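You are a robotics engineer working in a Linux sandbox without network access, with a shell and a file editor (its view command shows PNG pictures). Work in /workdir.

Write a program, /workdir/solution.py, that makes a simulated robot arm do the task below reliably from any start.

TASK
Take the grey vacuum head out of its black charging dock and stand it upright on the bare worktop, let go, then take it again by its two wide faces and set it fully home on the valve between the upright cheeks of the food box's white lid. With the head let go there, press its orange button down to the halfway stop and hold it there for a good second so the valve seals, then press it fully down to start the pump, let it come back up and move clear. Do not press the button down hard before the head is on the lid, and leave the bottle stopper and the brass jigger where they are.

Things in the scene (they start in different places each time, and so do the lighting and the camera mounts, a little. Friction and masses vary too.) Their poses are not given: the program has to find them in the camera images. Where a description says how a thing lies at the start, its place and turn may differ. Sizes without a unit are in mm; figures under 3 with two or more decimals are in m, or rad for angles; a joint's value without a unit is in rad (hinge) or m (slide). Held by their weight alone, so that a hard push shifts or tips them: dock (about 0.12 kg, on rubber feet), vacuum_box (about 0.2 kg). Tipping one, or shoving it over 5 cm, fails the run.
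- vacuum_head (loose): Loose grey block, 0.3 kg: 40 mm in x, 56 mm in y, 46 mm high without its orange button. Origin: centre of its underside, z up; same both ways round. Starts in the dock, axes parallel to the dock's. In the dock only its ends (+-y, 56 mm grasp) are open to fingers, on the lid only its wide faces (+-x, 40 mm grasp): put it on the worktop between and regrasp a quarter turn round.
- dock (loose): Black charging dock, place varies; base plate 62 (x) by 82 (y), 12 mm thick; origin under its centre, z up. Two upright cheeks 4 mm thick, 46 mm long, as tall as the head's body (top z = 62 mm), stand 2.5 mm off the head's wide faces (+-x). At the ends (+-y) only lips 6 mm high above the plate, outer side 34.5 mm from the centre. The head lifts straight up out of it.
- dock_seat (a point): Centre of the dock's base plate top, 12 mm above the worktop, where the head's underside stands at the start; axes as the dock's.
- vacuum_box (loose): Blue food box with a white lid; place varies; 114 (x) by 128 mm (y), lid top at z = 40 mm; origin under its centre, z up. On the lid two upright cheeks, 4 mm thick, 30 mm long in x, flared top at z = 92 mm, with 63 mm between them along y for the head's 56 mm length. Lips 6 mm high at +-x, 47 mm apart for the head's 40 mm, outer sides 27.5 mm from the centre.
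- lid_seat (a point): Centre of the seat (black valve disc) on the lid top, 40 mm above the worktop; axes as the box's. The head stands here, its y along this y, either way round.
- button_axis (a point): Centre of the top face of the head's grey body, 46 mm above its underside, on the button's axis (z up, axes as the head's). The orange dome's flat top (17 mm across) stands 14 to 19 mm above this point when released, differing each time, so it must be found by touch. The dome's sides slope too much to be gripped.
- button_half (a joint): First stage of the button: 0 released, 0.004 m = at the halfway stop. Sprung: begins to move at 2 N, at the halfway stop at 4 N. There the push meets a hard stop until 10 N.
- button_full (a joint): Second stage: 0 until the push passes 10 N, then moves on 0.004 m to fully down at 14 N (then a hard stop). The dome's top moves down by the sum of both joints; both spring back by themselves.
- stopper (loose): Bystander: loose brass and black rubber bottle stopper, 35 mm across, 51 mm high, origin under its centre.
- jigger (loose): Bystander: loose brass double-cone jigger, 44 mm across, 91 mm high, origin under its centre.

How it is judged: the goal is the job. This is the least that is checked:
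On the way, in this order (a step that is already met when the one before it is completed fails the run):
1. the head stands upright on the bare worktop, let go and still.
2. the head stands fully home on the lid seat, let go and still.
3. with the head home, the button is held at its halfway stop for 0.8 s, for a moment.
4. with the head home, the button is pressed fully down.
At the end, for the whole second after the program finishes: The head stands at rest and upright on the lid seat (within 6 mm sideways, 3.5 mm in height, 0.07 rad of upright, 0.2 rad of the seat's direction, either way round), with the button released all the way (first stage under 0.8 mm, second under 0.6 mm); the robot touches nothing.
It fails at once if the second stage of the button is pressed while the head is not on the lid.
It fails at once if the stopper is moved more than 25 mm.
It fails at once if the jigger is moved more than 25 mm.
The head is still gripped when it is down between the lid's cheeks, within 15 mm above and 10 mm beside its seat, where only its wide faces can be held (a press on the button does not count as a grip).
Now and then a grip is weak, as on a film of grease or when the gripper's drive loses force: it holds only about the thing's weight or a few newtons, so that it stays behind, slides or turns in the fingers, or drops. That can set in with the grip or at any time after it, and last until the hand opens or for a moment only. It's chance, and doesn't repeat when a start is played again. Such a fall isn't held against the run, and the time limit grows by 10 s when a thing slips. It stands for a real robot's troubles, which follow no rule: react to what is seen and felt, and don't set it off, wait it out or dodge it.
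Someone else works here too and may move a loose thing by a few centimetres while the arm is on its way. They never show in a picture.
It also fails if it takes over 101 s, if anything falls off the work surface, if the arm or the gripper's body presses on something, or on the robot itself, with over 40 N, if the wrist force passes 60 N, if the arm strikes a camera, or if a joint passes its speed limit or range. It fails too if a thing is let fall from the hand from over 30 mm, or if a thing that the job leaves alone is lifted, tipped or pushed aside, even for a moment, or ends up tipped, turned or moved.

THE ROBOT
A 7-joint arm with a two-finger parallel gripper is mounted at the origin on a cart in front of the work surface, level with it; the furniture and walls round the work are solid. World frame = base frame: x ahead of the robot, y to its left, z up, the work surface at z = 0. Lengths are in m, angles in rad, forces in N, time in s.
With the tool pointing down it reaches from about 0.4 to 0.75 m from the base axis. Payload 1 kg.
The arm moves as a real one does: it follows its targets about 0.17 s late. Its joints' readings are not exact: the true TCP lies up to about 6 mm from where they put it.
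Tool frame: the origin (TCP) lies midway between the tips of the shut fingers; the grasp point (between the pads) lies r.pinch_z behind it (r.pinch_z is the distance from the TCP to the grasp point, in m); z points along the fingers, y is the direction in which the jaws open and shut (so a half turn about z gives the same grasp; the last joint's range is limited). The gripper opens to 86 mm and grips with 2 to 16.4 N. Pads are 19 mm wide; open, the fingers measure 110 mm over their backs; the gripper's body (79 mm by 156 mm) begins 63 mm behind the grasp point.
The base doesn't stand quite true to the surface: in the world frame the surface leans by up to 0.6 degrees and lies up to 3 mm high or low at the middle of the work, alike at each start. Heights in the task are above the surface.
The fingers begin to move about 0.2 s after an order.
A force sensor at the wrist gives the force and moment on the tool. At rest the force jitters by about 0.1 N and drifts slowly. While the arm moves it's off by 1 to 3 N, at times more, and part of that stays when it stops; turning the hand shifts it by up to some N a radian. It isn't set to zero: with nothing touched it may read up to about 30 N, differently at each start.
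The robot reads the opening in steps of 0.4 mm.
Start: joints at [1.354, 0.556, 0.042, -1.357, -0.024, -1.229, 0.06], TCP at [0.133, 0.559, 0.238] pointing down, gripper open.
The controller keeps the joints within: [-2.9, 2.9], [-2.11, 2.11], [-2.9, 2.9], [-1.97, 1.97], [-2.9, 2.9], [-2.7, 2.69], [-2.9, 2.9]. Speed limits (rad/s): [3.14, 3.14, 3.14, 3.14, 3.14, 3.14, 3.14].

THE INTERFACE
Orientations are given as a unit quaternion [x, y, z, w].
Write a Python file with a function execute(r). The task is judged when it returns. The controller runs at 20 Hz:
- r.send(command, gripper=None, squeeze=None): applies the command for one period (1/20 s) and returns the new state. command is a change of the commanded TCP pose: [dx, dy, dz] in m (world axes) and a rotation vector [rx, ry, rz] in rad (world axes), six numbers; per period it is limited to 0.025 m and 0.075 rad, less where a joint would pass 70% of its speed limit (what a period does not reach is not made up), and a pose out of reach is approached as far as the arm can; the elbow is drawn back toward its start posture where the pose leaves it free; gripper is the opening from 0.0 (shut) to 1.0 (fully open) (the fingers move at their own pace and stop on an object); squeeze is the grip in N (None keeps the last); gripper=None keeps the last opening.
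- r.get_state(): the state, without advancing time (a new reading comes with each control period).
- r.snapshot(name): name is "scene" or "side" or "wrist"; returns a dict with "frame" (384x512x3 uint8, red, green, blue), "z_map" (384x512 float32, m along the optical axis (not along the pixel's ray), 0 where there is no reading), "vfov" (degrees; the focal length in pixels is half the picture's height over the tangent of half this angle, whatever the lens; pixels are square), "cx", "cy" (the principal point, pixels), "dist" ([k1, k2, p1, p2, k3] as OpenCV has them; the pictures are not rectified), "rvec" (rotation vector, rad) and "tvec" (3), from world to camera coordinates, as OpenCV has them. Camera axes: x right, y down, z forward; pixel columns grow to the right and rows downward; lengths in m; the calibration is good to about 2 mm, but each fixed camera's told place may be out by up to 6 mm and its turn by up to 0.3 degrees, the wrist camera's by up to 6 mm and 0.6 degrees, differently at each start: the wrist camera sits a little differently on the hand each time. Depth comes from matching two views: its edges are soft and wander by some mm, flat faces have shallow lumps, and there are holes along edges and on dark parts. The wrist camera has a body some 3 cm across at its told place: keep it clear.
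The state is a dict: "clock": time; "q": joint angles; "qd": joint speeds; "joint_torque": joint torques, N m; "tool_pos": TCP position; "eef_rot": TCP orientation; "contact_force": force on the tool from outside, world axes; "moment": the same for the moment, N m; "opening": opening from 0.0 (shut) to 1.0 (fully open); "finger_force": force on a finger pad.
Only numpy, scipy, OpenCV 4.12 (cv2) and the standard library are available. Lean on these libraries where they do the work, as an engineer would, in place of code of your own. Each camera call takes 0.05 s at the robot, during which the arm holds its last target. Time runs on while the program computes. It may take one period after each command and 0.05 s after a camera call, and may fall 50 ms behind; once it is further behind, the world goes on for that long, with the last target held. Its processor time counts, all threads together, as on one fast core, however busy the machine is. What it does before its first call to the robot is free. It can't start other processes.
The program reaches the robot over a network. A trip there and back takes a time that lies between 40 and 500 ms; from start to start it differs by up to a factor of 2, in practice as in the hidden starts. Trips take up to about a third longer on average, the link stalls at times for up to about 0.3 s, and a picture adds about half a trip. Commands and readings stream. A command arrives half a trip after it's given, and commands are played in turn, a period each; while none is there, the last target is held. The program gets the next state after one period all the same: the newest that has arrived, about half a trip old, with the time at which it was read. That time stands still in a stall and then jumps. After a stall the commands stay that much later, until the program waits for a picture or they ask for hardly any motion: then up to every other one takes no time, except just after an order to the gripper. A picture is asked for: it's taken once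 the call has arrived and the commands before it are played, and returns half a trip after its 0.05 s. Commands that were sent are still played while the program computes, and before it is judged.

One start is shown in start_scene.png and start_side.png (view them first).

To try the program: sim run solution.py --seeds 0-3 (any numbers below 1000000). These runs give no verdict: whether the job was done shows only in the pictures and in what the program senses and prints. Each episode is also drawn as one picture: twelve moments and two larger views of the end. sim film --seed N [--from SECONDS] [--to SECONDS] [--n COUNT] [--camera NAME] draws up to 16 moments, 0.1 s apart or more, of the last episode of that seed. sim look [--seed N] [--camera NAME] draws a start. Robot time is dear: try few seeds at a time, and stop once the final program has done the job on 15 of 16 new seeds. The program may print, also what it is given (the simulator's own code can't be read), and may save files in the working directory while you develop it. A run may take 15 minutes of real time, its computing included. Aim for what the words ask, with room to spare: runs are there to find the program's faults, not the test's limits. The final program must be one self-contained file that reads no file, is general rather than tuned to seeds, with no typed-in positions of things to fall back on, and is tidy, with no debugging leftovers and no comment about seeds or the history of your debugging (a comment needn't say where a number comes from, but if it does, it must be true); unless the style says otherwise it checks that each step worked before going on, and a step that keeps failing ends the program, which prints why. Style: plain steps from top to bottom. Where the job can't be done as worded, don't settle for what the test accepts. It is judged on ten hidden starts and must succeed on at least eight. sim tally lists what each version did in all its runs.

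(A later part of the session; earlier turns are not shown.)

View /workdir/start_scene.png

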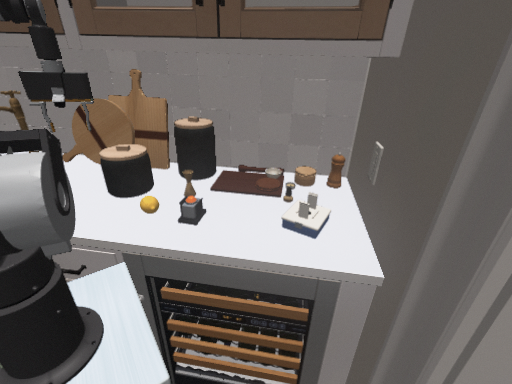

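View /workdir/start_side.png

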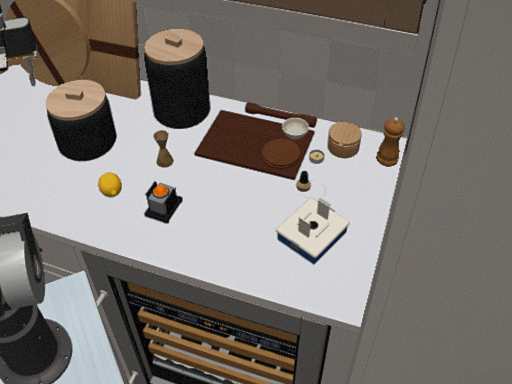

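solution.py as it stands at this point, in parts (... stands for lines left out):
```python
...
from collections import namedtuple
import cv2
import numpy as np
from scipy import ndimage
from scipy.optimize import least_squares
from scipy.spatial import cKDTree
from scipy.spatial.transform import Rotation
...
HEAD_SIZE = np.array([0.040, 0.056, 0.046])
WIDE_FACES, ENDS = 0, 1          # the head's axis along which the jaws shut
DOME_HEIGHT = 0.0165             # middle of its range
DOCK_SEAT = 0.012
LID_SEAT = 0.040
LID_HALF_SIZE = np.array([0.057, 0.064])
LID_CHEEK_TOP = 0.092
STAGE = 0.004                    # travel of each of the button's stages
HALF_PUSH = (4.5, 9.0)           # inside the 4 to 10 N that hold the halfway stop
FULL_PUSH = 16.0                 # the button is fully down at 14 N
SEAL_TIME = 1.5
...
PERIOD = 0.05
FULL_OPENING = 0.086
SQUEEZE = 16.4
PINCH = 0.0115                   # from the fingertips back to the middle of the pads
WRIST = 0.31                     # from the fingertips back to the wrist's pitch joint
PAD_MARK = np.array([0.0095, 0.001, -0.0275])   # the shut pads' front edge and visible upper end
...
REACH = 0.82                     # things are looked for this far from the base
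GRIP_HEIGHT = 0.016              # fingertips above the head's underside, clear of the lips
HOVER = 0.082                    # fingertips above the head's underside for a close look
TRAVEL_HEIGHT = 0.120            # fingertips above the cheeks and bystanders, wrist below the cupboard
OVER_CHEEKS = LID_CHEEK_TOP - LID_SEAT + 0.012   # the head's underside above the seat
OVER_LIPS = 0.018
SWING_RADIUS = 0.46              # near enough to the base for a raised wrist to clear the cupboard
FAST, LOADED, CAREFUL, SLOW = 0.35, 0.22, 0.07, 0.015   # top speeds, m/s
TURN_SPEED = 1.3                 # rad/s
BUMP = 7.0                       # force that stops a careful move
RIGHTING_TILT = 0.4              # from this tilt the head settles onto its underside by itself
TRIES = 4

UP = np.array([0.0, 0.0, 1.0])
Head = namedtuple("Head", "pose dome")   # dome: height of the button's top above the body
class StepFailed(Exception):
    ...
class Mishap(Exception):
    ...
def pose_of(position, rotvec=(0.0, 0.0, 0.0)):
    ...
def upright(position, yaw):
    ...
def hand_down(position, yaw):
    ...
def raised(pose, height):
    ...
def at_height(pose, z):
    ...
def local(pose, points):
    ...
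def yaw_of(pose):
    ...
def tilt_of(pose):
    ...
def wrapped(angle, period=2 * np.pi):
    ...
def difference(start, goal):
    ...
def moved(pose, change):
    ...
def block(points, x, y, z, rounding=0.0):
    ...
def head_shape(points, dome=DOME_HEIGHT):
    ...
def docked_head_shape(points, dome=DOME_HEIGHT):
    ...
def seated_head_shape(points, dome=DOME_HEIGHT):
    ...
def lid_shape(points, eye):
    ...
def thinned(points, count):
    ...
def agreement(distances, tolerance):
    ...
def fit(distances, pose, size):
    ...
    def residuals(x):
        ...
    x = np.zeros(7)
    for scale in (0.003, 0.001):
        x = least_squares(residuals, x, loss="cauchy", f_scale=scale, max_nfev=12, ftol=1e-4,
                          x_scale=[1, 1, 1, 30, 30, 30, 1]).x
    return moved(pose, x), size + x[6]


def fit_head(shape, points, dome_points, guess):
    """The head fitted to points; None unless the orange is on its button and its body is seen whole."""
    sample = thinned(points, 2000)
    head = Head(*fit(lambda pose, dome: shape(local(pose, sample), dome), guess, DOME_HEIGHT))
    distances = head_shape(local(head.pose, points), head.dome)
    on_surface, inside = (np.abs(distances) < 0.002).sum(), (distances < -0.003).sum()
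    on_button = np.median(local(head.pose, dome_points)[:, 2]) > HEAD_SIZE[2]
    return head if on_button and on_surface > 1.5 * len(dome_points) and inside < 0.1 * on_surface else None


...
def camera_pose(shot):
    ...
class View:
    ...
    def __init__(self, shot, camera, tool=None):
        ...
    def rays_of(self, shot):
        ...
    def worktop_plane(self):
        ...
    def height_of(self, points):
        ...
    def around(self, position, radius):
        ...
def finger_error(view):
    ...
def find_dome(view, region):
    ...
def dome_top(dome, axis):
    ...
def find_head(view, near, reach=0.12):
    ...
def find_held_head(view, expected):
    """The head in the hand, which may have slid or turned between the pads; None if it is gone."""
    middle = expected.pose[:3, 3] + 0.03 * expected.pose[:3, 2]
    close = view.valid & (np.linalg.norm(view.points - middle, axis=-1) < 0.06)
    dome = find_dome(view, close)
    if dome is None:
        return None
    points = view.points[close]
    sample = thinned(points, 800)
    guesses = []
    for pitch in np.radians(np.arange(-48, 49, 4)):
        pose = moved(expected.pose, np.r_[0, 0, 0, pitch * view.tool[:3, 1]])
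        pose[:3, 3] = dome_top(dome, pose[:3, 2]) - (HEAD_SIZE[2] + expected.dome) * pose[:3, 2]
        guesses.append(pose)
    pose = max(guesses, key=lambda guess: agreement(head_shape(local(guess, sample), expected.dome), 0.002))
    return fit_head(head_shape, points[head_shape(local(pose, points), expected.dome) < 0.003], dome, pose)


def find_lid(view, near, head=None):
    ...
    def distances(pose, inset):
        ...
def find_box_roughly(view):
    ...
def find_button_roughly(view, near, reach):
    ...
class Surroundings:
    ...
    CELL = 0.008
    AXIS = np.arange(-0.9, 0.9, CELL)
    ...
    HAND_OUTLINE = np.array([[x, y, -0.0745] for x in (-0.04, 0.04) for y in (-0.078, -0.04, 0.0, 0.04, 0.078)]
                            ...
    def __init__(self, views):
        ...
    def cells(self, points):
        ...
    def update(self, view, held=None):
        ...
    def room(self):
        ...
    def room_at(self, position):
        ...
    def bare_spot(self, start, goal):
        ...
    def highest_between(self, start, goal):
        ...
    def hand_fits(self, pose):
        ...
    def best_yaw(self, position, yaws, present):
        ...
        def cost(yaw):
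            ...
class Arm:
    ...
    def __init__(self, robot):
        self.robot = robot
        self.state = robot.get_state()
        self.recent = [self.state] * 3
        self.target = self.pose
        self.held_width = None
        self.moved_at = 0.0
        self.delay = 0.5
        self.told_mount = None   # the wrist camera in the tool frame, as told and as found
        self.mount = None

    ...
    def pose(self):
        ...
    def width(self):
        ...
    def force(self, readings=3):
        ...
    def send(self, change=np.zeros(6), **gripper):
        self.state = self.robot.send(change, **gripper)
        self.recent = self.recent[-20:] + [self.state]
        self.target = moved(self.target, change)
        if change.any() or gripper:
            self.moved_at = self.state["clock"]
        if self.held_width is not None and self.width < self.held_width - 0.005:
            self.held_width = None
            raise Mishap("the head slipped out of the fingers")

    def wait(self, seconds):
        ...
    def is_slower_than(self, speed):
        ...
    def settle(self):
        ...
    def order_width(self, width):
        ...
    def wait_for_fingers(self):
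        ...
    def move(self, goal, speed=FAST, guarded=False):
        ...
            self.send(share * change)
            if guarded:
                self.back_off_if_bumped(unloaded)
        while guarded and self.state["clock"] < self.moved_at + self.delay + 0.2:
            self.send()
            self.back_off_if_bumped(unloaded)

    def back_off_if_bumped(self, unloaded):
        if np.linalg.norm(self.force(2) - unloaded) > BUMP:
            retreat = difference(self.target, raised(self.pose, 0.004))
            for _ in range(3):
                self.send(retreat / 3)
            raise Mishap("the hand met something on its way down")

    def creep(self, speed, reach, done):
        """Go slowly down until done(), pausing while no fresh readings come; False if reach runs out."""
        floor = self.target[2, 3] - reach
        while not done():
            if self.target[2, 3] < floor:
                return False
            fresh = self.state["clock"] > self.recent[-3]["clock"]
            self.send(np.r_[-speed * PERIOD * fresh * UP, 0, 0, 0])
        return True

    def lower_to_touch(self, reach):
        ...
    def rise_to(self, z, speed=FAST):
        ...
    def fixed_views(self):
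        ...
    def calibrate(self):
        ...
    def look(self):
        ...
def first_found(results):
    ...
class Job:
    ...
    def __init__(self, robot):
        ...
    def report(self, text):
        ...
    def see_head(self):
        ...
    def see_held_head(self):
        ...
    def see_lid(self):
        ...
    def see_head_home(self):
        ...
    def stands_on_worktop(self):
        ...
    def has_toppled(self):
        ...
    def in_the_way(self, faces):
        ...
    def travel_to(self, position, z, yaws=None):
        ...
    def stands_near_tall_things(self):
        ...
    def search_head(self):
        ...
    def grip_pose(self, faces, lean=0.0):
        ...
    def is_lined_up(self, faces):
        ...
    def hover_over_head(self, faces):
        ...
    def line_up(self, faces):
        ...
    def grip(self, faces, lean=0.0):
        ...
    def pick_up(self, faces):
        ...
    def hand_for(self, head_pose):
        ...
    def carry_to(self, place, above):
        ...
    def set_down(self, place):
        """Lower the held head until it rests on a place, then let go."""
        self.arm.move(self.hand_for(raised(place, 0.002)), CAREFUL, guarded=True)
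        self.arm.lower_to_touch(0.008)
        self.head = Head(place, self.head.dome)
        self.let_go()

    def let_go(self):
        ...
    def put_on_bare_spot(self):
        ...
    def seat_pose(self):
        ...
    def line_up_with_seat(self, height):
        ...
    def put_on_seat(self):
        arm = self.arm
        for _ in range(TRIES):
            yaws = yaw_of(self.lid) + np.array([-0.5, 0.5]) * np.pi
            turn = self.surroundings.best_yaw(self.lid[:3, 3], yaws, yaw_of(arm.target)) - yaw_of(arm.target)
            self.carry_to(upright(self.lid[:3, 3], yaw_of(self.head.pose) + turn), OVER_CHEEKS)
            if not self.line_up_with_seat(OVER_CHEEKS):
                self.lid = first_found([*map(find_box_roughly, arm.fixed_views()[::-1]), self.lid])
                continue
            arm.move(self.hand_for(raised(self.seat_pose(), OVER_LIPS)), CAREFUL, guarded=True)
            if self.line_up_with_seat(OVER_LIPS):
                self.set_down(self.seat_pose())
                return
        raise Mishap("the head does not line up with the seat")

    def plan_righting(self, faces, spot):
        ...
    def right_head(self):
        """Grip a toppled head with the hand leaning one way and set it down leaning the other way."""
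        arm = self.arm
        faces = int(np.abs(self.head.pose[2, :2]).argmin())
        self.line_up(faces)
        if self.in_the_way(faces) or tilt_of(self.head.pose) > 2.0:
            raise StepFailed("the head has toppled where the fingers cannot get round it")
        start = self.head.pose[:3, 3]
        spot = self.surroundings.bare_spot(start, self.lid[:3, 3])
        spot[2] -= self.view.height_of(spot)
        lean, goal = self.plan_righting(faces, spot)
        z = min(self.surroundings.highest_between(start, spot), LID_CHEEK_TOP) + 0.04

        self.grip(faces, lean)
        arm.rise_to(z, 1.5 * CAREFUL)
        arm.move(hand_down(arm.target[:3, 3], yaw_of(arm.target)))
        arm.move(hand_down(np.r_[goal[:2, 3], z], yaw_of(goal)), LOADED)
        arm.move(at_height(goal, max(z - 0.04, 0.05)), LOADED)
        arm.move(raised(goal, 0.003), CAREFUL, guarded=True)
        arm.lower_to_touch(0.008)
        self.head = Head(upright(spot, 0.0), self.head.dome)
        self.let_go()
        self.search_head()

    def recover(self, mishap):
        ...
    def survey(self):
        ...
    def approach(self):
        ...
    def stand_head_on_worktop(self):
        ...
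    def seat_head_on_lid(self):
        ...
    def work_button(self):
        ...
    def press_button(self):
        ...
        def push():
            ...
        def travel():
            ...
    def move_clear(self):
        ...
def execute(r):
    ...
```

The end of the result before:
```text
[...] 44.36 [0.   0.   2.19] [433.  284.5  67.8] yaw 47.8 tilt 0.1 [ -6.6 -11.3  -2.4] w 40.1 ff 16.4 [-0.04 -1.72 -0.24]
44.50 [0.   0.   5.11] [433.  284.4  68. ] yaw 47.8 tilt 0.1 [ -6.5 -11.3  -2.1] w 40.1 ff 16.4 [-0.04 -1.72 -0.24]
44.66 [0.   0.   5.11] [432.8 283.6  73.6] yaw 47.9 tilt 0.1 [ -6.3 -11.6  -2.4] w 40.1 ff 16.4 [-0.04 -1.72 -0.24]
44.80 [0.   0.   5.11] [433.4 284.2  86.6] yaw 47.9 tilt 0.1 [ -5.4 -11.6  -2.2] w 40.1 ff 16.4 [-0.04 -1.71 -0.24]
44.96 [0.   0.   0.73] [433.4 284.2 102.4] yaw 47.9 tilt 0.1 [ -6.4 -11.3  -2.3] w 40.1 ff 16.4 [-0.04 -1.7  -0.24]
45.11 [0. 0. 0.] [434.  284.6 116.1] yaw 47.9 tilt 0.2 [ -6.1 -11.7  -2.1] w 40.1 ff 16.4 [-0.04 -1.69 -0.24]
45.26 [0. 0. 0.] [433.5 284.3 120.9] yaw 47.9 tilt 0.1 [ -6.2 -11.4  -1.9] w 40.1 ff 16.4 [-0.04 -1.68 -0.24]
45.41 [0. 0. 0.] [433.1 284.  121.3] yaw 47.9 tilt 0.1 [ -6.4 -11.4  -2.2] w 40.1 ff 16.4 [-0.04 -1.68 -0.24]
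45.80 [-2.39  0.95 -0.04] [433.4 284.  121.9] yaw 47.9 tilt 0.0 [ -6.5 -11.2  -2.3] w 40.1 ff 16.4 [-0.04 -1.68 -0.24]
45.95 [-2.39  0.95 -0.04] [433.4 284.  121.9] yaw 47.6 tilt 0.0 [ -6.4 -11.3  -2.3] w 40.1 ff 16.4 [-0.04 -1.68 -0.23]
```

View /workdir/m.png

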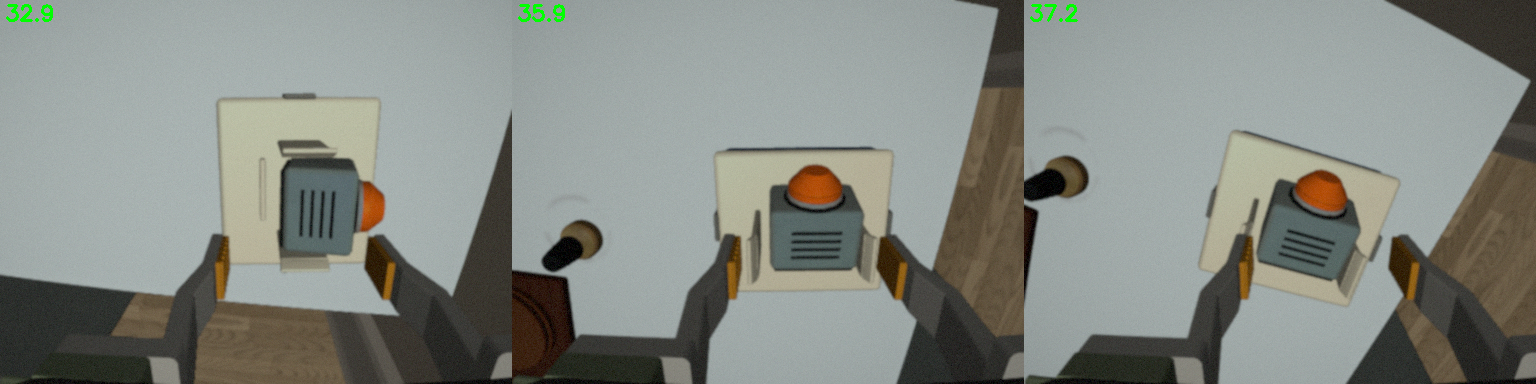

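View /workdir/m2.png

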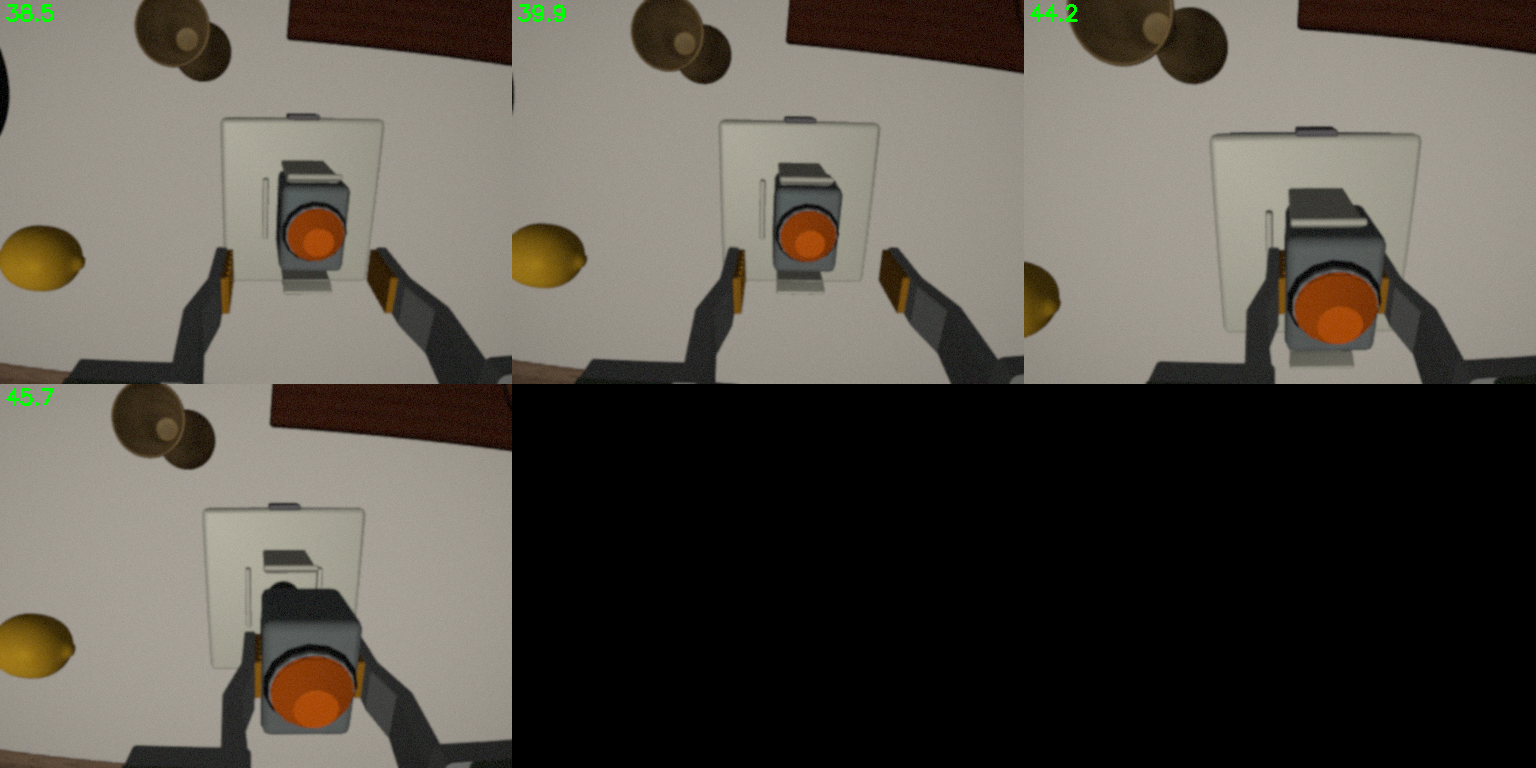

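```bash
cd /workdir; python3 - <<'E'
s=open('solution.py').read()
def rep(a,b):
    global s
    assert a in s,a
    s=s.replace(a,b)
def between(a,b,new):
    global s
    i=s.index(a);j=s.index(b,i) if b else len(s);s=s[:i]+new+s[j:]
rep('''            self.held_width = None
            raise Mishap("the head slipped''','''            self.held_width = None
            self.back_off()
            raise Mishap("the head slipped''')
between("    def back_off_if_bumped","    def creep",'''    def back_off_if_bumped(self, unloaded):
        if np.linalg.norm(self.force(2) - unloaded) > BUMP:
            self.back_off()
            raise Mishap("the hand met something on its way down")

    def back_off(self):
        """Take back at once any way down that was ordered but not yet gone."""
        height = np.clip(self.pose[2, 3] + 0.004 - self.target[2, 3], 0.0, 0.04)
        for _ in range(2):
            self.send(np.r_[height / 2 * UP, 0, 0, 0])

''')
rep("FAST, LOADED, CAREFUL, SLOW = 0.35, 0.22, 0.07, 0.015   # top speeds, m/s","FAST, CARRYING, CAREFUL, LOWERING, SLOW = 0.35, 0.18, 0.07, 0.04, 0.015   # top speeds, m/s")
s=s.replace("LOADED","CARRYING")
rep("0.002)), CAREFUL, guarded","0.002)), LOWERING, guarded");rep("OVER_LIPS)), CAREFUL, guarded","OVER_LIPS)), LOWERING, guarded");rep("raised(goal, 0.003), CAREFUL","raised(goal, 0.003), LOWERING")
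between("def fit(","def fit_head",'''def fit(distances, pose, size, turns=np.eye(3)):
    """Refine a pose, turning it only about the given axes, and one uncertain size until
    distances(pose, size) vanish, outliers apart."""
    def estimate(x):
        return moved(pose, np.r_[x[:3], x[4:] @ turns]), size + x[3]

    def residuals(x):
        return np.r_[distances(*estimate(x)), 0.05 * x[3], 0.002 * x[4:]]

    x = np.zeros(4 + len(turns))
    for scale in (0.003, 0.001):
        x = least_squares(residuals, x, loss="cauchy", f_scale=scale, max_nfev=12, ftol=1e-4,
                          x_scale=[1] * 4 + [30] * len(turns)).x
    return estimate(x)


''')
rep("def fit_head(shape, points, dome_points, guess):","def fit_head(shape, points, dome_points, guess, turns=np.eye(3)):")
rep("guess, DOME_HEIGHT))","guess, DOME_HEIGHT, turns))")
rep('''    guesses = []
    for pitch in np.radians(np.arange(-48, 49, 4)):
        pose = moved(expected.pose, np.r_[0, 0, 0, pitch * view.tool[:3, 1]])
''','''    # The pads square up the gripped faces, so the head can only turn about the jaws' axis.
    jaws = view.tool[:3, 1]
    gripped = max((sign * axis for axis in expected.pose[:3, :2].T for sign in (1, -1)), key=jaws.dot)
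    squared = moved(expected.pose, np.r_[0, 0, 0, np.cross(gripped, jaws)])
    guesses = []
    for pitch in np.radians(np.arange(-48, 49, 4)):
        pose = moved(squared, np.r_[0, 0, 0, pitch * jaws])
''')
rep("< 0.003], dome, pose)","< 0.003], dome, pose, jaws[None])")
open('solution.py','w').write(s)
E
mk(){ (cat solution.py; echo "_N=$2;_COND=lambda a,c: $3"; cat drop.py dbg.py) > $1; }
mk dev_d3.py 1 "a.held_width<.05 and c[2]<-.001 and a.target[2,3]<.112"; sim run dev_d3.py --seeds 18 | grep -v 'find_lid'; cat solution.py
```

```text
seed 18: ran (70.42 s, 1.12 s of it while the program computed)
  peaks (forces smoothed over 0.04 s; joint_speed as a share of its limit): {'wrist_N': 20.34, 'joint_speed': 0.35}; upsets: ['vacuum_box was moved 35 mm at 3.6 s']
  printed:
       1.2 finger_error [-3.7  0.6 -4. ]
       6.8 find_head [681.2 -44.7  11.4] yaw 113.6 tilt 0.6 h 12.8 dome 14.9 tool [673.8 -37.4 118.6]
       9.0 find_head [681.2 -44.6  11.3] yaw 113.6 tilt 0.7 h 12.8 dome 15.0 tool [680.7 -44.5  92.4]
       13.2 find_held_head [681.  -44.2  21.9] yaw 113.6 tilt 0.2 inhand [ 0.5 -0.2 15.7]
       14.8 find_held_head [680.9 -43.1  85.9] yaw 113.7 tilt 0.2 inhand [ 0.5 -0.2 15.7]
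       17.4 find_held_head [520.2 126.8  86.2] yaw 113.5 tilt 0.1 inhand [ 0.5 -0.2 15.7]
       25.9 find_head [520.3 128.3   0.8] yaw 114.0 tilt 0.5 h 0.2 dome 15.0 tool [519.9 128.1  82.2]
     25.9 s  the head stands on the worktop
       30.2 find_held_head [520.3 128.4  11.8] yaw 114.1 tilt 0.0 inhand [ 0.3  0.  14.8]
       32.2 find_held_head [520.3 128.4 103.7] yaw 114.1 tilt 0.1 inhand [ 0.2  0.  14.7]
       34.5 find_held_head [383.2 273.8 104.3] yaw 139.0 tilt 0.0 inhand [ 0.2  0.1 14.7]
       36.2 find_held_head [422.4 290.3 106.3] yaw 138.8 tilt 0.0 inhand [ 0.2  0.1 14.7]
    HARNESS drop 37.3417 [0.4223373  0.28992239 0.11941869]
     38.1 s  the head slipped out of the fingers; trying again
       40.8 find_head [420.  288.3  42.4] yaw 138.9 tilt 0.7 h 40.2 dome 15.0 tool [423.5 290.3 119.9]
       45.0 find_held_head [420.6 289.   52.4] yaw 139.0 tilt 0.7 inhand [ 1.1  0.  15.8]
       46.5 find_held_head [420.  288.3 105.9] yaw 139.0 tilt 0.1 inhand [ 0.4  0.1 15.7]
       47.8 find_held_head [422.1 289.8 106.4] yaw 139.1 tilt 0.1 inhand [ 0.3  0.  15.6]
       51.1 find_held_head [415.5 289.5  60.2] yaw 139.5 tilt 0.2 inhand [ 0.4  0.  15.6]
       56.0 find_head [416.  289.4  42.5] yaw 138.3 tilt 0.6 h 40.2 dome 15.1 tool [414.9 288.7 121.5]
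     56.0 s  the head is home on the lid
     62.8 s  held the halfway stop: 4.1 mm, 6.7 N
     64.8 s  pressed fully down: 8.4 mm, 19.5 N
       67.8 find_head [413.6 287.6  42.4] yaw 138.1 tilt 0.6 h 40.2 dome 15.1 tool [415.9 289.  124.3]
     69.0 s  done
    logs/1799219955985.pkl
seed 18 drawn, picture: /workdir/pics/film_30_18.png
1 run
"""Move the vacuum head from its dock, by way of the worktop, onto the food box and work its button.

Poses are 4x4 matrices in the world frame; lengths are in m, angles in rad, forces in N.
"""
from collections import namedtuple

import cv2
import numpy as np
from scipy import ndimage
from scipy.optimize import least_squares
from scipy.spatial import cKDTree
from scipy.spatial.transform import Rotation

# The things
HEAD_SIZE = np.array([0.040, 0.056, 0.046])
WIDE_FACES, ENDS = 0, 1          # the head's axis along which the jaws shut
DOME_HEIGHT = 0.0165             # middle of its range
DOCK_SEAT = 0.012
LID_SEAT = 0.040
LID_HALF_SIZE = np.array([0.057, 0.064])
LID_CHEEK_TOP = 0.092
STAGE = 0.004                    # travel of each of the button's stages
HALF_PUSH = (4.5, 9.0)           # inside the 4 to 10 N that hold the halfway stop
FULL_PUSH = 16.0                 # the button is fully down at 14 N
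SEAL_TIME = 1.5

# The hand, in the tool frame
PERIOD = 0.05
FULL_OPENING = 0.086
SQUEEZE = 16.4
PINCH = 0.0115                   # from the fingertips back to the middle of the pads
WRIST = 0.31                     # from the fingertips back to the wrist's pitch joint
PAD_MARK = np.array([0.0095, 0.001, -0.0275])   # the shut pads' front edge and visible upper end

# The moves
REACH = 0.82                     # things are looked for this far from the base
GRIP_HEIGHT = 0.016              # fingertips above the head's underside, clear of the lips
HOVER = 0.082                    # fingertips above the head's underside for a close look
TRAVEL_HEIGHT = 0.120            # fingertips above the cheeks and bystanders, wrist below the cupboard
OVER_CHEEKS = LID_CHEEK_TOP - LID_SEAT + 0.012   # the head's underside above the seat
OVER_LIPS = 0.018
SWING_RADIUS = 0.46              # near enough to the base for a raised wrist to clear the cupboard
FAST, CARRYING, CAREFUL, LOWERING, SLOW = 0.35, 0.18, 0.07, 0.04, 0.015   # top speeds, m/s
TURN_SPEED = 1.3                 # rad/s
BUMP = 7.0                       # force that stops a careful move
RIGHTING_TILT = 0.4              # from this tilt the head settles onto its underside by itself
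TRIES = 4

UP = np.array([0.0, 0.0, 1.0])

Head = namedtuple("Head", "pose dome")   # dome: height of the button's top above the body


class StepFailed(Exception):
    """A step cannot be done; the program ends and prints the reason."""


class Mishap(Exception):
    """One try at a step went wrong; the step can be tried again."""


# ---------------------------------------------------------------- geometry

def pose_of(position, rotvec=(0.0, 0.0, 0.0)):
    pose = np.eye(4)
    pose[:3, :3] = Rotation.from_rotvec(rotvec).as_matrix()
    pose[:3, 3] = position
    return pose


def upright(position, yaw):
    return pose_of(position, yaw * UP)


def hand_down(position, yaw):
    return upright(position, yaw) @ pose_of((0, 0, 0), (np.pi, 0, 0))


def raised(pose, height):
    return pose_of(height * UP) @ pose


def at_height(pose, z):
    return raised(pose, z - pose[2, 3])


def local(pose, points):
    return (points - pose[:3, 3]) @ pose[:3, :3]


def yaw_of(pose):
    return np.arctan2(pose[1, 0], pose[0, 0])


def tilt_of(pose):
    return np.arccos(np.clip(pose[2, 2], -1.0, 1.0))


def wrapped(angle, period=2 * np.pi):
    return (angle + period / 2) % period - period / 2


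def difference(start, goal):
    """The shift and the turn (world axes, six numbers) that lead from one pose to another."""
    turn = Rotation.from_matrix(goal[:3, :3] @ start[:3, :3].T).as_rotvec()
    return np.r_[goal[:3, 3] - start[:3, 3], turn]


def moved(pose, change):
    """The pose shifted, and turned about its own origin, by six numbers in world axes."""
    result = pose_of(pose[:3, 3] + change[:3], change[3:6])
    result[:3, :3] = result[:3, :3] @ pose[:3, :3]
    return result


# ---------------------------------------------------------------- shapes, as signed distances

def block(points, x, y, z, rounding=0.0):
    """Distance to a block given by its extent along each axis, mirrored in x and in y."""
    low, high = np.array([x, y, z]).T
    folded = np.c_[np.abs(points[:, :2]), points[:, 2]]
    outside = np.abs(folded - (low + high) / 2) - (high - low) / 2 + rounding
    return np.linalg.norm(np.maximum(outside, 0), axis=1) + np.minimum(outside.max(1), 0) - rounding


def head_shape(points, dome=DOME_HEIGHT):
    body = block(points, (-0.020, 0.020), (-0.028, 0.028), (0, HEAD_SIZE[2]), 0.002)
    radius = np.hypot(points[:, 0], points[:, 1])
    above = points[:, 2] - HEAD_SIZE[2] - dome
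    slope = 0.79 * (radius - 0.0085) + 0.61 * above
    button = np.max([above, slope, radius - 0.0165, 0.03 - points[:, 2]], axis=0)
    return np.minimum(body, button)


def docked_head_shape(points, dome=DOME_HEIGHT):
    return np.min([head_shape(points, dome),
                   block(points, (-0.031, 0.031), (-0.041, 0.041), (-DOCK_SEAT, 0)),
                   block(points, (0.0225, 0.0265), (-0.023, 0.023), (0, 0.050)),
                   block(points, (-0.015, 0.015), (0.0305, 0.0345), (0, 0.006))], axis=0)


def seated_head_shape(points, dome=DOME_HEIGHT):
    return np.min([head_shape(points, dome),
                   block(points, (-0.015, 0.015), (0.0315, 0.0355), (0, 0.046)),
                   block(points, (-0.015, 0.015), (0.0335, 0.0395), (0.044, 0.052))], axis=0)


def lid_shape(points, eye):
    """The box, with its origin on the lid seat; of each thin cheek only the face turned to the eye."""
    cheek = np.copysign(0.0335, points[:, 1])
    face = cheek + np.copysign(0.002, eye[1] - cheek)
    to_cheek = np.hypot(points[:, 1] - face, np.maximum(np.abs(points[:, 0]) - 0.015, 0))
    return np.min([block(points, (-0.057, 0.057), (-0.064, 0.064), (-LID_SEAT, 0), 0.001),
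                   block(points, (0.0235, 0.0275), (-0.022, 0.022), (0, 0.006)),
                   to_cheek], axis=0)


def thinned(points, count):
    return points[::len(points) // count + 1]


def agreement(distances, tolerance):
    return np.exp(-(distances / tolerance) ** 2).mean()


def fit(distances, pose, size, turns=np.eye(3)):
    """Refine a pose, turning it only about the given axes, and one uncertain size until
    distances(pose, size) vanish, outliers apart."""
    def estimate(x):
        return moved(pose, np.r_[x[:3], x[4:] @ turns]), size + x[3]

    def residuals(x):
        return np.r_[distances(*estimate(x)), 0.05 * x[3], 0.002 * x[4:]]

    x = np.zeros(4 + len(turns))
    for scale in (0.003, 0.001):
        x = least_squares(residuals, x, loss="cauchy", f_scale=scale, max_nfev=12, ftol=1e-4,
                          x_scale=[1] * 4 + [30] * len(turns)).x
    return estimate(x)


def fit_head(shape, points, dome_points, guess, turns=np.eye(3)):
    """The head fitted to points; None unless the orange is on its button and its body is seen whole."""
    sample = thinned(points, 2000)
    head = Head(*fit(lambda pose, dome: shape(local(pose, sample), dome), guess, DOME_HEIGHT, turns))
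    distances = head_shape(local(head.pose, points), head.dome)
    on_surface, inside = (np.abs(distances) < 0.002).sum(), (distances < -0.003).sum()
    on_button = np.median(local(head.pose, dome_points)[:, 2]) > HEAD_SIZE[2]
    return head if on_button and on_surface > 1.5 * len(dome_points) and inside < 0.1 * on_surface else None


# ---------------------------------------------------------------- pictures

def camera_pose(shot):
    return np.linalg.inv(pose_of(shot["tvec"], shot["rvec"]))


class View:
    """A picture as world points, with their colours and their heights above the worktop."""

    rays = {}

    def __init__(self, shot, camera, tool=None):
        depth = shot["z_map"]
        self.tool, self.eye = tool, camera[:3, 3]
        self.points = (self.rays_of(shot) * depth[..., None]) @ camera[:3, :3].T + camera[:3, 3]
        self.rgb = shot["frame"].astype(np.float32)
        self.hue, self.saturation, _ = cv2.split(cv2.cvtColor(shot["frame"], cv2.COLOR_RGB2HSV))
        # Points on a jump in depth float between the two surfaces.
        filled = np.where(depth > 0, depth, cv2.dilate(depth, np.ones((3, 3))))
        jump = cv2.morphologyEx(filled, cv2.MORPH_GRADIENT, np.ones((3, 3)))
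        self.valid = (depth > 0) & (jump < 0.05 * depth)
        self.plane = self.worktop_plane()
        self.height = self.height_of(self.points)

    def rays_of(self, shot):
        key = (shot["vfov"], shot["cx"], shot["cy"])
        if key not in self.rays:
            rows, columns = shot["z_map"].shape
            focal = rows / 2 / np.tan(np.radians(shot["vfov"]) / 2)
            lens = np.array([[focal, 0, shot["cx"]], [0, focal, shot["cy"]], [0, 0, 1]])
            pixels = np.dstack(np.meshgrid(np.arange(columns), np.arange(rows))).astype(np.float32)
            flat = cv2.undistortPoints(pixels.reshape(-1, 1, 2), lens, shot["dist"])
            self.rays[key] = np.dstack([flat.reshape(rows, columns, 2), np.ones((rows, columns))])
        return self.rays[key]

    def worktop_plane(self):
        points = self.points[::4, ::4][self.valid[::4, ::4]]
        terms = np.c_[points[:, :2], np.ones(len(points))]
        plane = np.zeros(3)
        for band in (0.015, 0.007, 0.004):
            near = np.abs(points[:, 2] - terms @ plane) < band
            if near.sum() > 100:
                plane = np.linalg.lstsq(terms[near], points[near, 2], rcond=None)[0]
        return plane

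    def height_of(self, points):
        return points[..., 2] - points[..., :2] @ self.plane[:2] - self.plane[2]

    def around(self, position, radius):
        return self.valid & (np.linalg.norm(self.points[..., :2] - position[:2], axis=-1) < radius)


def finger_error(view):
    """Where the wrist camera shows the shut pads, less where they are, in the tool frame."""
    points = local(view.tool, view.points)
    x, y, z = np.moveaxis(points, -1, 0)
    pads = points[view.valid & (np.abs(x) < 0.02) & (np.abs(y) < 0.015) & (np.abs(z + 0.02) < 0.025)
                  & (view.saturation > 90) & (view.hue > 10) & (view.hue < 35)]
    if len(pads) < 100:
        return None
    front = np.median(pads[pads[:, 2] > np.percentile(pads[:, 2], 10) + 0.005, 0])
    upper_end = pads[pads[:, 0] < front - 0.003]
    back = np.median(upper_end[:, 2])
    middle = np.percentile(upper_end[np.abs(upper_end[:, 2] - back) < 0.002, 1], [10, 90]).mean()
    return np.array([front, middle, back]) - PAD_MARK


def find_dome(view, region):
    """Points of the brightest, most vividly orange patch that has the button's size."""
    red = view.rgb[..., 0]
    vividness = (red - view.rgb[..., 1]) / (red + 40)
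    candidates = []
    for threshold in (0.25, 0.16):       # haze washes the colour out
        orange = region & (view.height > 0.005) & (view.hue < 18) & (vividness > threshold)
        labels, _ = ndimage.label(cv2.morphologyEx(orange.astype(np.uint8), cv2.MORPH_CLOSE, np.ones((3, 3))))
        for label in np.flatnonzero(np.bincount(labels[orange]) >= 15):
            patch = orange & (labels == label)
            points = view.points[patch]
            if 0.006 < np.sqrt(points.var(0).sum()) < 0.018:
                candidates.append((np.median((red * vividness)[patch]), points))
    return max(candidates, key=lambda candidate: candidate[0])[1] if candidates else None


def dome_top(dome, axis):
    along = dome @ axis
    return dome[along > np.percentile(along, 90) - 0.0015].mean(0)


def find_head(view, near, reach=0.12):
    """The head near a given place in a wrist view, standing or lying; None if it is not there."""
    dome = find_dome(view, view.around(near, reach) & (view.height < 0.2))
    if dome is None:
        return None
    centre = np.median(dome, axis=0)
    top = dome_top(dome, UP)
    base = top - (HEAD_SIZE[2] + DOME_HEIGHT) * UP
    close = view.around(centre, 0.06) & (view.height > -0.01)
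    support = np.median(view.height[close & ~view.around(centre, 0.04)])
    points = view.points[close & (view.height > support + 0.007) & (view.points[..., 2] < top[2] + 0.02)]
    if len(points) < 200:
        return None
    sample = thinned(points, 500)

    yaws = np.radians(np.arange(0, 180, 10))
    shapes = [head_shape] + [shape for shape, seat in ((docked_head_shape, DOCK_SEAT), (seated_head_shape, LID_SEAT))
                             if abs(view.height_of(base) - seat) < 0.006]
    guesses = [[(shape, upright(base, yaw)) for yaw in yaws] for shape in shapes]
    for roll in (0.0, np.pi / 2):
        lying = pose_of((0, 0, 0), (0, np.pi / 2, 0)) @ upright((0, 0, -0.055), roll)
        guesses.append([(head_shape, upright(top - 0.013 * UP, yaw) @ lying) for yaw in np.r_[yaws, yaws + np.pi]])
< truncated lines 333-793 >
...       return
        raise Mishap("the head does not stay in one place")

    def line_up(self, faces):
        self.arm.order_width(HEAD_SIZE[faces] + 0.028)
        if not self.is_lined_up(faces):
            self.hover_over_head(faces)

    def grip(self, faces, lean=0.0):
        """From just above the head, go down round it and shut the jaws on a pair of its faces."""
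        arm = self.arm
        grip = self.grip_pose(faces, lean)
        arm.move(at_height(grip, arm.target[2, 3] - 0.006))
        arm.move(grip, CAREFUL, guarded=True)
        arm.settle()
        if np.linalg.norm(arm.pose[:3, 3] - grip[:3, 3]) > 0.006:
            raise Mishap("the hand cannot reach the head")
        arm.order_width(0.0)
        arm.wait_for_fingers()
        if abs(arm.width - HEAD_SIZE[faces]) > 0.003:
            raise Mishap(f"the jaws stopped at {1000 * arm.width:.0f} mm")
        arm.held_width = arm.width
        self.in_hand = np.linalg.inv(arm.pose) @ self.head.pose

    # Moving the head

    def pick_up(self, faces):
        """Grip the head by a pair of faces, lift it a little and see that it came along."""
        arm = self.arm
        self.line_up(faces)
        self.grip(faces)
        depth = self.in_hand[2, 3]
        arm.move(raised(arm.target, 0.010), SLOW)
        seen = self.see_held_head()
        slide = self.in_hand[2, 3] - depth
        if not seen or slide > 0.005:
            arm.lower_to_touch(max(0.010 - slide, 0.0))
            arm.held_width = None
            raise Mishap("the head did not come up with the hand")

    def hand_for(self, head_pose):
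        """The hand's pose that brings the held head to a pose."""
        return head_pose @ np.linalg.inv(self.in_hand)

    def carry_to(self, place, above):
        """Lift the head over what is in the way and bring it above a place."""
        arm = self.arm
        start = (arm.target @ self.in_hand)[:3, 3]
        ground = start[2] - self.view.height_of(start)
        obstacle = min(self.surroundings.highest_between(start, place[:3, 3]), LID_CHEEK_TOP)
        z = max(ground + obstacle + 0.012, place[2, 3] + above)
        if z > start[2] + 0.01:
            arm.rise_to(arm.target[2, 3] + z - start[2], 1.5 * CAREFUL)
            self.see_held_head()         # if it has slid in the fingers, the hand must go higher
        arm.rise_to(arm.target[2, 3] + z - (arm.target @ self.in_hand)[2, 3], CAREFUL)
        arm.move(self.hand_for(at_height(place, z)), CARRYING)

    def set_down(self, place):
        """Lower the held head until it rests on a place, then let go."""
        self.arm.move(self.hand_for(raised(place, 0.002)), LOWERING, guarded=True)
        self.arm.lower_to_touch(0.008)
        self.head = Head(place, self.head.dome)
        self.let_go()

    def let_go(self):
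        """Open the jaws and draw the hand straight up."""
        arm = self.arm
        arm.order_width(min(max(arm.width, HEAD_SIZE[0]), HEAD_SIZE[1]) + 0.028)
        arm.wait_for_fingers()
        arm.rise_to(min(arm.target[2, 3] + HOVER - GRIP_HEIGHT, LID_SEAT + HOVER), 1.5 * CAREFUL)

    def put_on_bare_spot(self):
        yaw = yaw_of(self.head.pose)
        for _ in range(TRIES):
            spot = self.surroundings.bare_spot(self.head.pose[:3, 3], self.lid[:3, 3])
            spot[2] -= self.view.height_of(spot)
            expected_room = self.surroundings.room_at(spot)
            self.carry_to(upright(spot, yaw), 0.03)
            self.see_held_head()
            if self.surroundings.room_at(spot) > min(expected_room - 0.01, 0.07):
                spot[2] -= self.view.height_of(spot)
                self.set_down(upright(spot, yaw))
                return
        raise StepFailed("no spot on the worktop stays free for the head")

    def seat_pose(self):
        """The head's pose on the seat, the way round that is nearer to how it is now."""
        yaw = yaw_of(self.head.pose)
        return upright(self.lid[:3, 3], yaw + wrapped(yaw_of(self.lid) - yaw, np.pi))

    def line_up_with_seat(self, height):
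        """Bring the held head to a height straight above the seat, by seeing both in one view."""
        arm = self.arm
        for _ in range(TRIES):
            if not (self.see_held_head() and self.see_lid()):
                continue
            if tilt_of(self.in_hand) < np.pi - 0.4:
                raise Mishap("the head has turned in the fingers")
            error = difference(self.head.pose, self.seat_pose())
            goal = self.hand_for(raised(self.seat_pose(), height))
            if np.linalg.norm(error[:2]) > 0.005 and height < OVER_CHEEKS:
                break
            arm.rise_to(goal[2, 3], CAREFUL)
            arm.move(goal, CARRYING)
            if np.linalg.norm(error[:2]) < 0.012 and np.linalg.norm(error[3:]) < 0.12:
                arm.settle()
                return True
        return False

    def put_on_seat(self):
        arm = self.arm
        for _ in range(TRIES):
            yaws = yaw_of(self.lid) + np.array([-0.5, 0.5]) * np.pi
            turn = self.surroundings.best_yaw(self.lid[:3, 3], yaws, yaw_of(arm.target)) - yaw_of(arm.target)
            self.carry_to(upright(self.lid[:3, 3], yaw_of(self.head.pose) + turn), OVER_CHEEKS)
            if not self.line_up_with_seat(OVER_CHEEKS):
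                self.lid = first_found([*map(find_box_roughly, arm.fixed_views()[::-1]), self.lid])
                continue
            arm.move(self.hand_for(raised(self.seat_pose(), OVER_LIPS)), LOWERING, guarded=True)
            if self.line_up_with_seat(OVER_LIPS):
                self.set_down(self.seat_pose())
                return
        raise Mishap("the head does not line up with the seat")

    def plan_righting(self, faces, spot):
        """A lean for gripping the toppled head, and a pose of the hand that stands it on an edge at the spot."""
        lower_face = -self.head.pose[2, :3]
        on_edge = pose_of(HEAD_SIZE[1 - faces] / 2 * np.sin(RIGHTING_TILT) * UP, RIGHTING_TILT * np.cross(UP, lower_face))
        for lean in (0.6, 0.45, 0.3, 0.15, 0.0):
            grip = self.grip_pose(faces, lean)
            hand_on_head = np.linalg.inv(self.head.pose) @ grip
            goals = [upright(spot, yaw) @ on_edge @ hand_on_head for yaw in np.radians(np.arange(0, 360, 15))]
            goals = [goal for goal in goals if self.surroundings.hand_fits(goal)]
            if goals and self.surroundings.hand_fits(grip):
                return lean, min(goals, key=lambda goal: abs(wrapped(yaw_of(goal) - yaw_of(grip))))
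        raise StepFailed("the head has toppled, and there is no room to turn it upright")

    def right_head(self):
        """Grip a toppled head with the hand leaning one way and set it down leaning the other way."""
        arm = self.arm
        faces = int(np.abs(self.head.pose[2, :2]).argmin())
        self.line_up(faces)
        if self.in_the_way(faces) or tilt_of(self.head.pose) > 2.0:
            raise StepFailed("the head has toppled where the fingers cannot get round it")
        start = self.head.pose[:3, 3]
        spot = self.surroundings.bare_spot(start, self.lid[:3, 3])
        spot[2] -= self.view.height_of(spot)
        lean, goal = self.plan_righting(faces, spot)
        z = min(self.surroundings.highest_between(start, spot), LID_CHEEK_TOP) + 0.04

        self.grip(faces, lean)
        arm.rise_to(z, 1.5 * CAREFUL)
        arm.move(hand_down(arm.target[:3, 3], yaw_of(arm.target)))
        arm.move(hand_down(np.r_[goal[:2, 3], z], yaw_of(goal)), CARRYING)
        arm.move(at_height(goal, max(z - 0.04, 0.05)), CARRYING)
        arm.move(raised(goal, 0.003), LOWERING, guarded=True)
        arm.lower_to_touch(0.008)
        self.head = Head(upright(spot, 0.0), self.head.dome)
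        self.let_go()
        self.search_head()

    def recover(self, mishap):
        """After a mishap: put down what is still held, open the hand and find the head again."""
        arm = self.arm
        self.report(f"{mishap}; trying again")
        for _ in range(TRIES):
            if arm.held_width is None:
                break
            try:
                if self.has_toppled():
                    arm.lower_to_touch(arm.target[2, 3] - 0.01)
                    arm.held_width = None
                else:
                    self.put_on_bare_spot()
            except Mishap as further:
                self.report(further)
        if arm.held_width is not None:
            raise StepFailed("the head cannot be put down")
        self.head = Head(upright(arm.pose[:3, 3], 0.0), self.head.dome)
        self.let_go()
        self.search_head()

    # The job

    def survey(self):
        """Find the head and the box roughly, map the worktop and calibrate the wrist camera."""
        arm = self.arm
        arm.order_width(0.0)
        for _ in range(TRIES):
            views = arm.fixed_views()
            button = first_found(find_button_roughly(view, np.zeros(2), REACH) for view in views[::-1])
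            self.lid = first_found(map(find_box_roughly, views[::-1]))
            if button is not None and self.lid is not None:
                break
        else:
            raise StepFailed("the fixed cameras do not show the head and the box")
        self.head = Head(upright(button, 0.0), DOME_HEIGHT)
        self.surroundings = Surroundings(views)

        arm.wait_for_fingers()
        if not any(arm.calibrate() for _ in range(TRIES)):
            raise StepFailed("the wrist camera does not show the finger pads")
        arm.order_width(FULL_OPENING)

    def approach(self):
        """Swing in over the tall kitchen things, come down to the travel height and find the head."""
        arm = self.arm
        start, goal = (np.arctan2(pose[1, 3], pose[0, 3]) for pose in (arm.target, self.head.pose))
        bearing = max(goal, start - 0.8)
        place = SWING_RADIUS * np.array([np.cos(bearing), np.sin(bearing)])
        arm.move(hand_down(np.r_[place, arm.target[2, 3] - 0.02], yaw_of(arm.target)))
        arm.move(at_height(arm.target, TRAVEL_HEIGHT))
        self.search_head()

    def stand_head_on_worktop(self):
        """Take the head by whichever faces are free and stand it where its wide faces can be gripped."""
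        for _ in range(TRIES):
            try:
                if self.has_toppled():
                    self.right_head()
                else:
                    self.pick_up(min((ENDS, WIDE_FACES), key=self.in_the_way))
                    self.put_on_bare_spot()
                    self.hover_over_head(WIDE_FACES)
            except Mishap as mishap:
                self.recover(mishap)
            if self.stands_on_worktop() and not self.in_the_way(WIDE_FACES):
                self.report("the head stands on the worktop")
                return
        raise StepFailed("the head could not be stood on the worktop")

    def seat_head_on_lid(self):
        """Take the head by its wide faces, set it between the cheeks and see that it is home."""
        for _ in range(TRIES):
            if self.has_toppled() or self.in_the_way(WIDE_FACES):
                self.stand_head_on_worktop()
            try:
                self.pick_up(WIDE_FACES)
                self.put_on_seat()
                if not self.see_head_home():
                    raise Mishap("the head is not fully home")
                self.report("the head is home on the lid")
                return
            except Mishap as mishap:
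                self.recover(mishap)
        raise StepFailed("the head could not be set home on the lid")

    def work_button(self):
        """Press the button with the shut fingers, let it up and see that all is in place."""
        arm = self.arm
        released = self.head.dome
        for _ in range(TRIES):
            try:
                self.press_button()
                pressed = True
            except Mishap as mishap:
                self.report(f"{mishap}; trying again")
                pressed = False
            arm.move(raised(arm.target, 0.012), SLOW)
            arm.rise_to(self.head.pose[2, 3] + HOVER, CAREFUL)
            arm.order_width(HEAD_SIZE[WIDE_FACES] + 0.028)
            arm.wait_for_fingers()
            if not (self.see_head_home() or self.see_head_home()):
                self.search_head()
                self.seat_head_on_lid()
            elif pressed and self.head.dome > released - 0.002:
                return
        raise StepFailed("the button could not be worked")

    def press_button(self):
        """Find the button by touch, hold it at the halfway stop, then press it fully down."""
        arm = self.arm
        top = self.head.pose[:3, 3] + (HEAD_SIZE[2] + self.head.dome) * self.head.pose[:3, 2]
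        arm.order_width(0.0)
        arm.wait_for_fingers()
        arm.move(hand_down(top + 0.004 * UP, yaw_of(arm.target)), CAREFUL, guarded=True)
        arm.wait(0.7)
        unloaded = arm.force(6)[2]

        def push():
            return arm.force(2)[2] - unloaded

        if not arm.creep(0.003, 0.010, lambda: push() > 1.3):
            raise Mishap("the button was not felt")
        touch = arm.pose[2, 3]

        def travel():
            return touch - arm.pose[2, 3]

        arm.creep(0.004, arm.target[2, 3] - (touch - STAGE), lambda: push() > HALF_PUSH[0])
        if not arm.creep(0.0012, 0.004, lambda: push() > HALF_PUSH[0] + 0.5):
            raise Mishap("the halfway stop was not felt")
        began = steady_since = arm.state["clock"]
        while arm.state["clock"] < steady_since + SEAL_TIME:
            if arm.state["clock"] > began + 6.0:
                raise Mishap("the button does not stay at its halfway stop")
            if not (HALF_PUSH[0] < push() < HALF_PUSH[1] and abs(travel() - STAGE) < 0.0012):
                steady_since = arm.state["clock"]
            excess = push() - np.mean(HALF_PUSH)
            arm.send(np.r_[0.0002 * PERIOD * excess * (abs(excess) > 0.8) * UP, 0, 0, 0])
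        self.report(f"held the halfway stop: {1000 * travel():.1f} mm, {push():.1f} N")

        arm.creep(0.006, 0.015, lambda: push() > 12.0)
        stopped = arm.creep(0.003, 0.010, lambda: push() > FULL_PUSH)
        arm.wait(0.4)
        if not stopped or travel() < 2 * STAGE - 0.001:
            raise Mishap("the button did not go fully down")
        self.report(f"pressed fully down: {1000 * travel():.1f} mm, {push():.1f} N")

    def move_clear(self):
        """Draw the open hand back toward the base, away from the head."""
        arm = self.arm
        outward = np.r_[arm.target[:2, 3] / np.linalg.norm(arm.target[:2, 3]), 0.0]
        arm.move(pose_of(0.02 * UP - 0.03 * outward) @ arm.target)
        arm.settle()
        self.report("done")


def execute(r):
    job = Job(r)
    try:
        job.survey()
        job.approach()
        job.stand_head_on_worktop()
        job.seat_head_on_lid()
        job.work_button()
        job.move_clear()
    except StepFailed as reason:
        job.report(f"stopped: {reason}")
```

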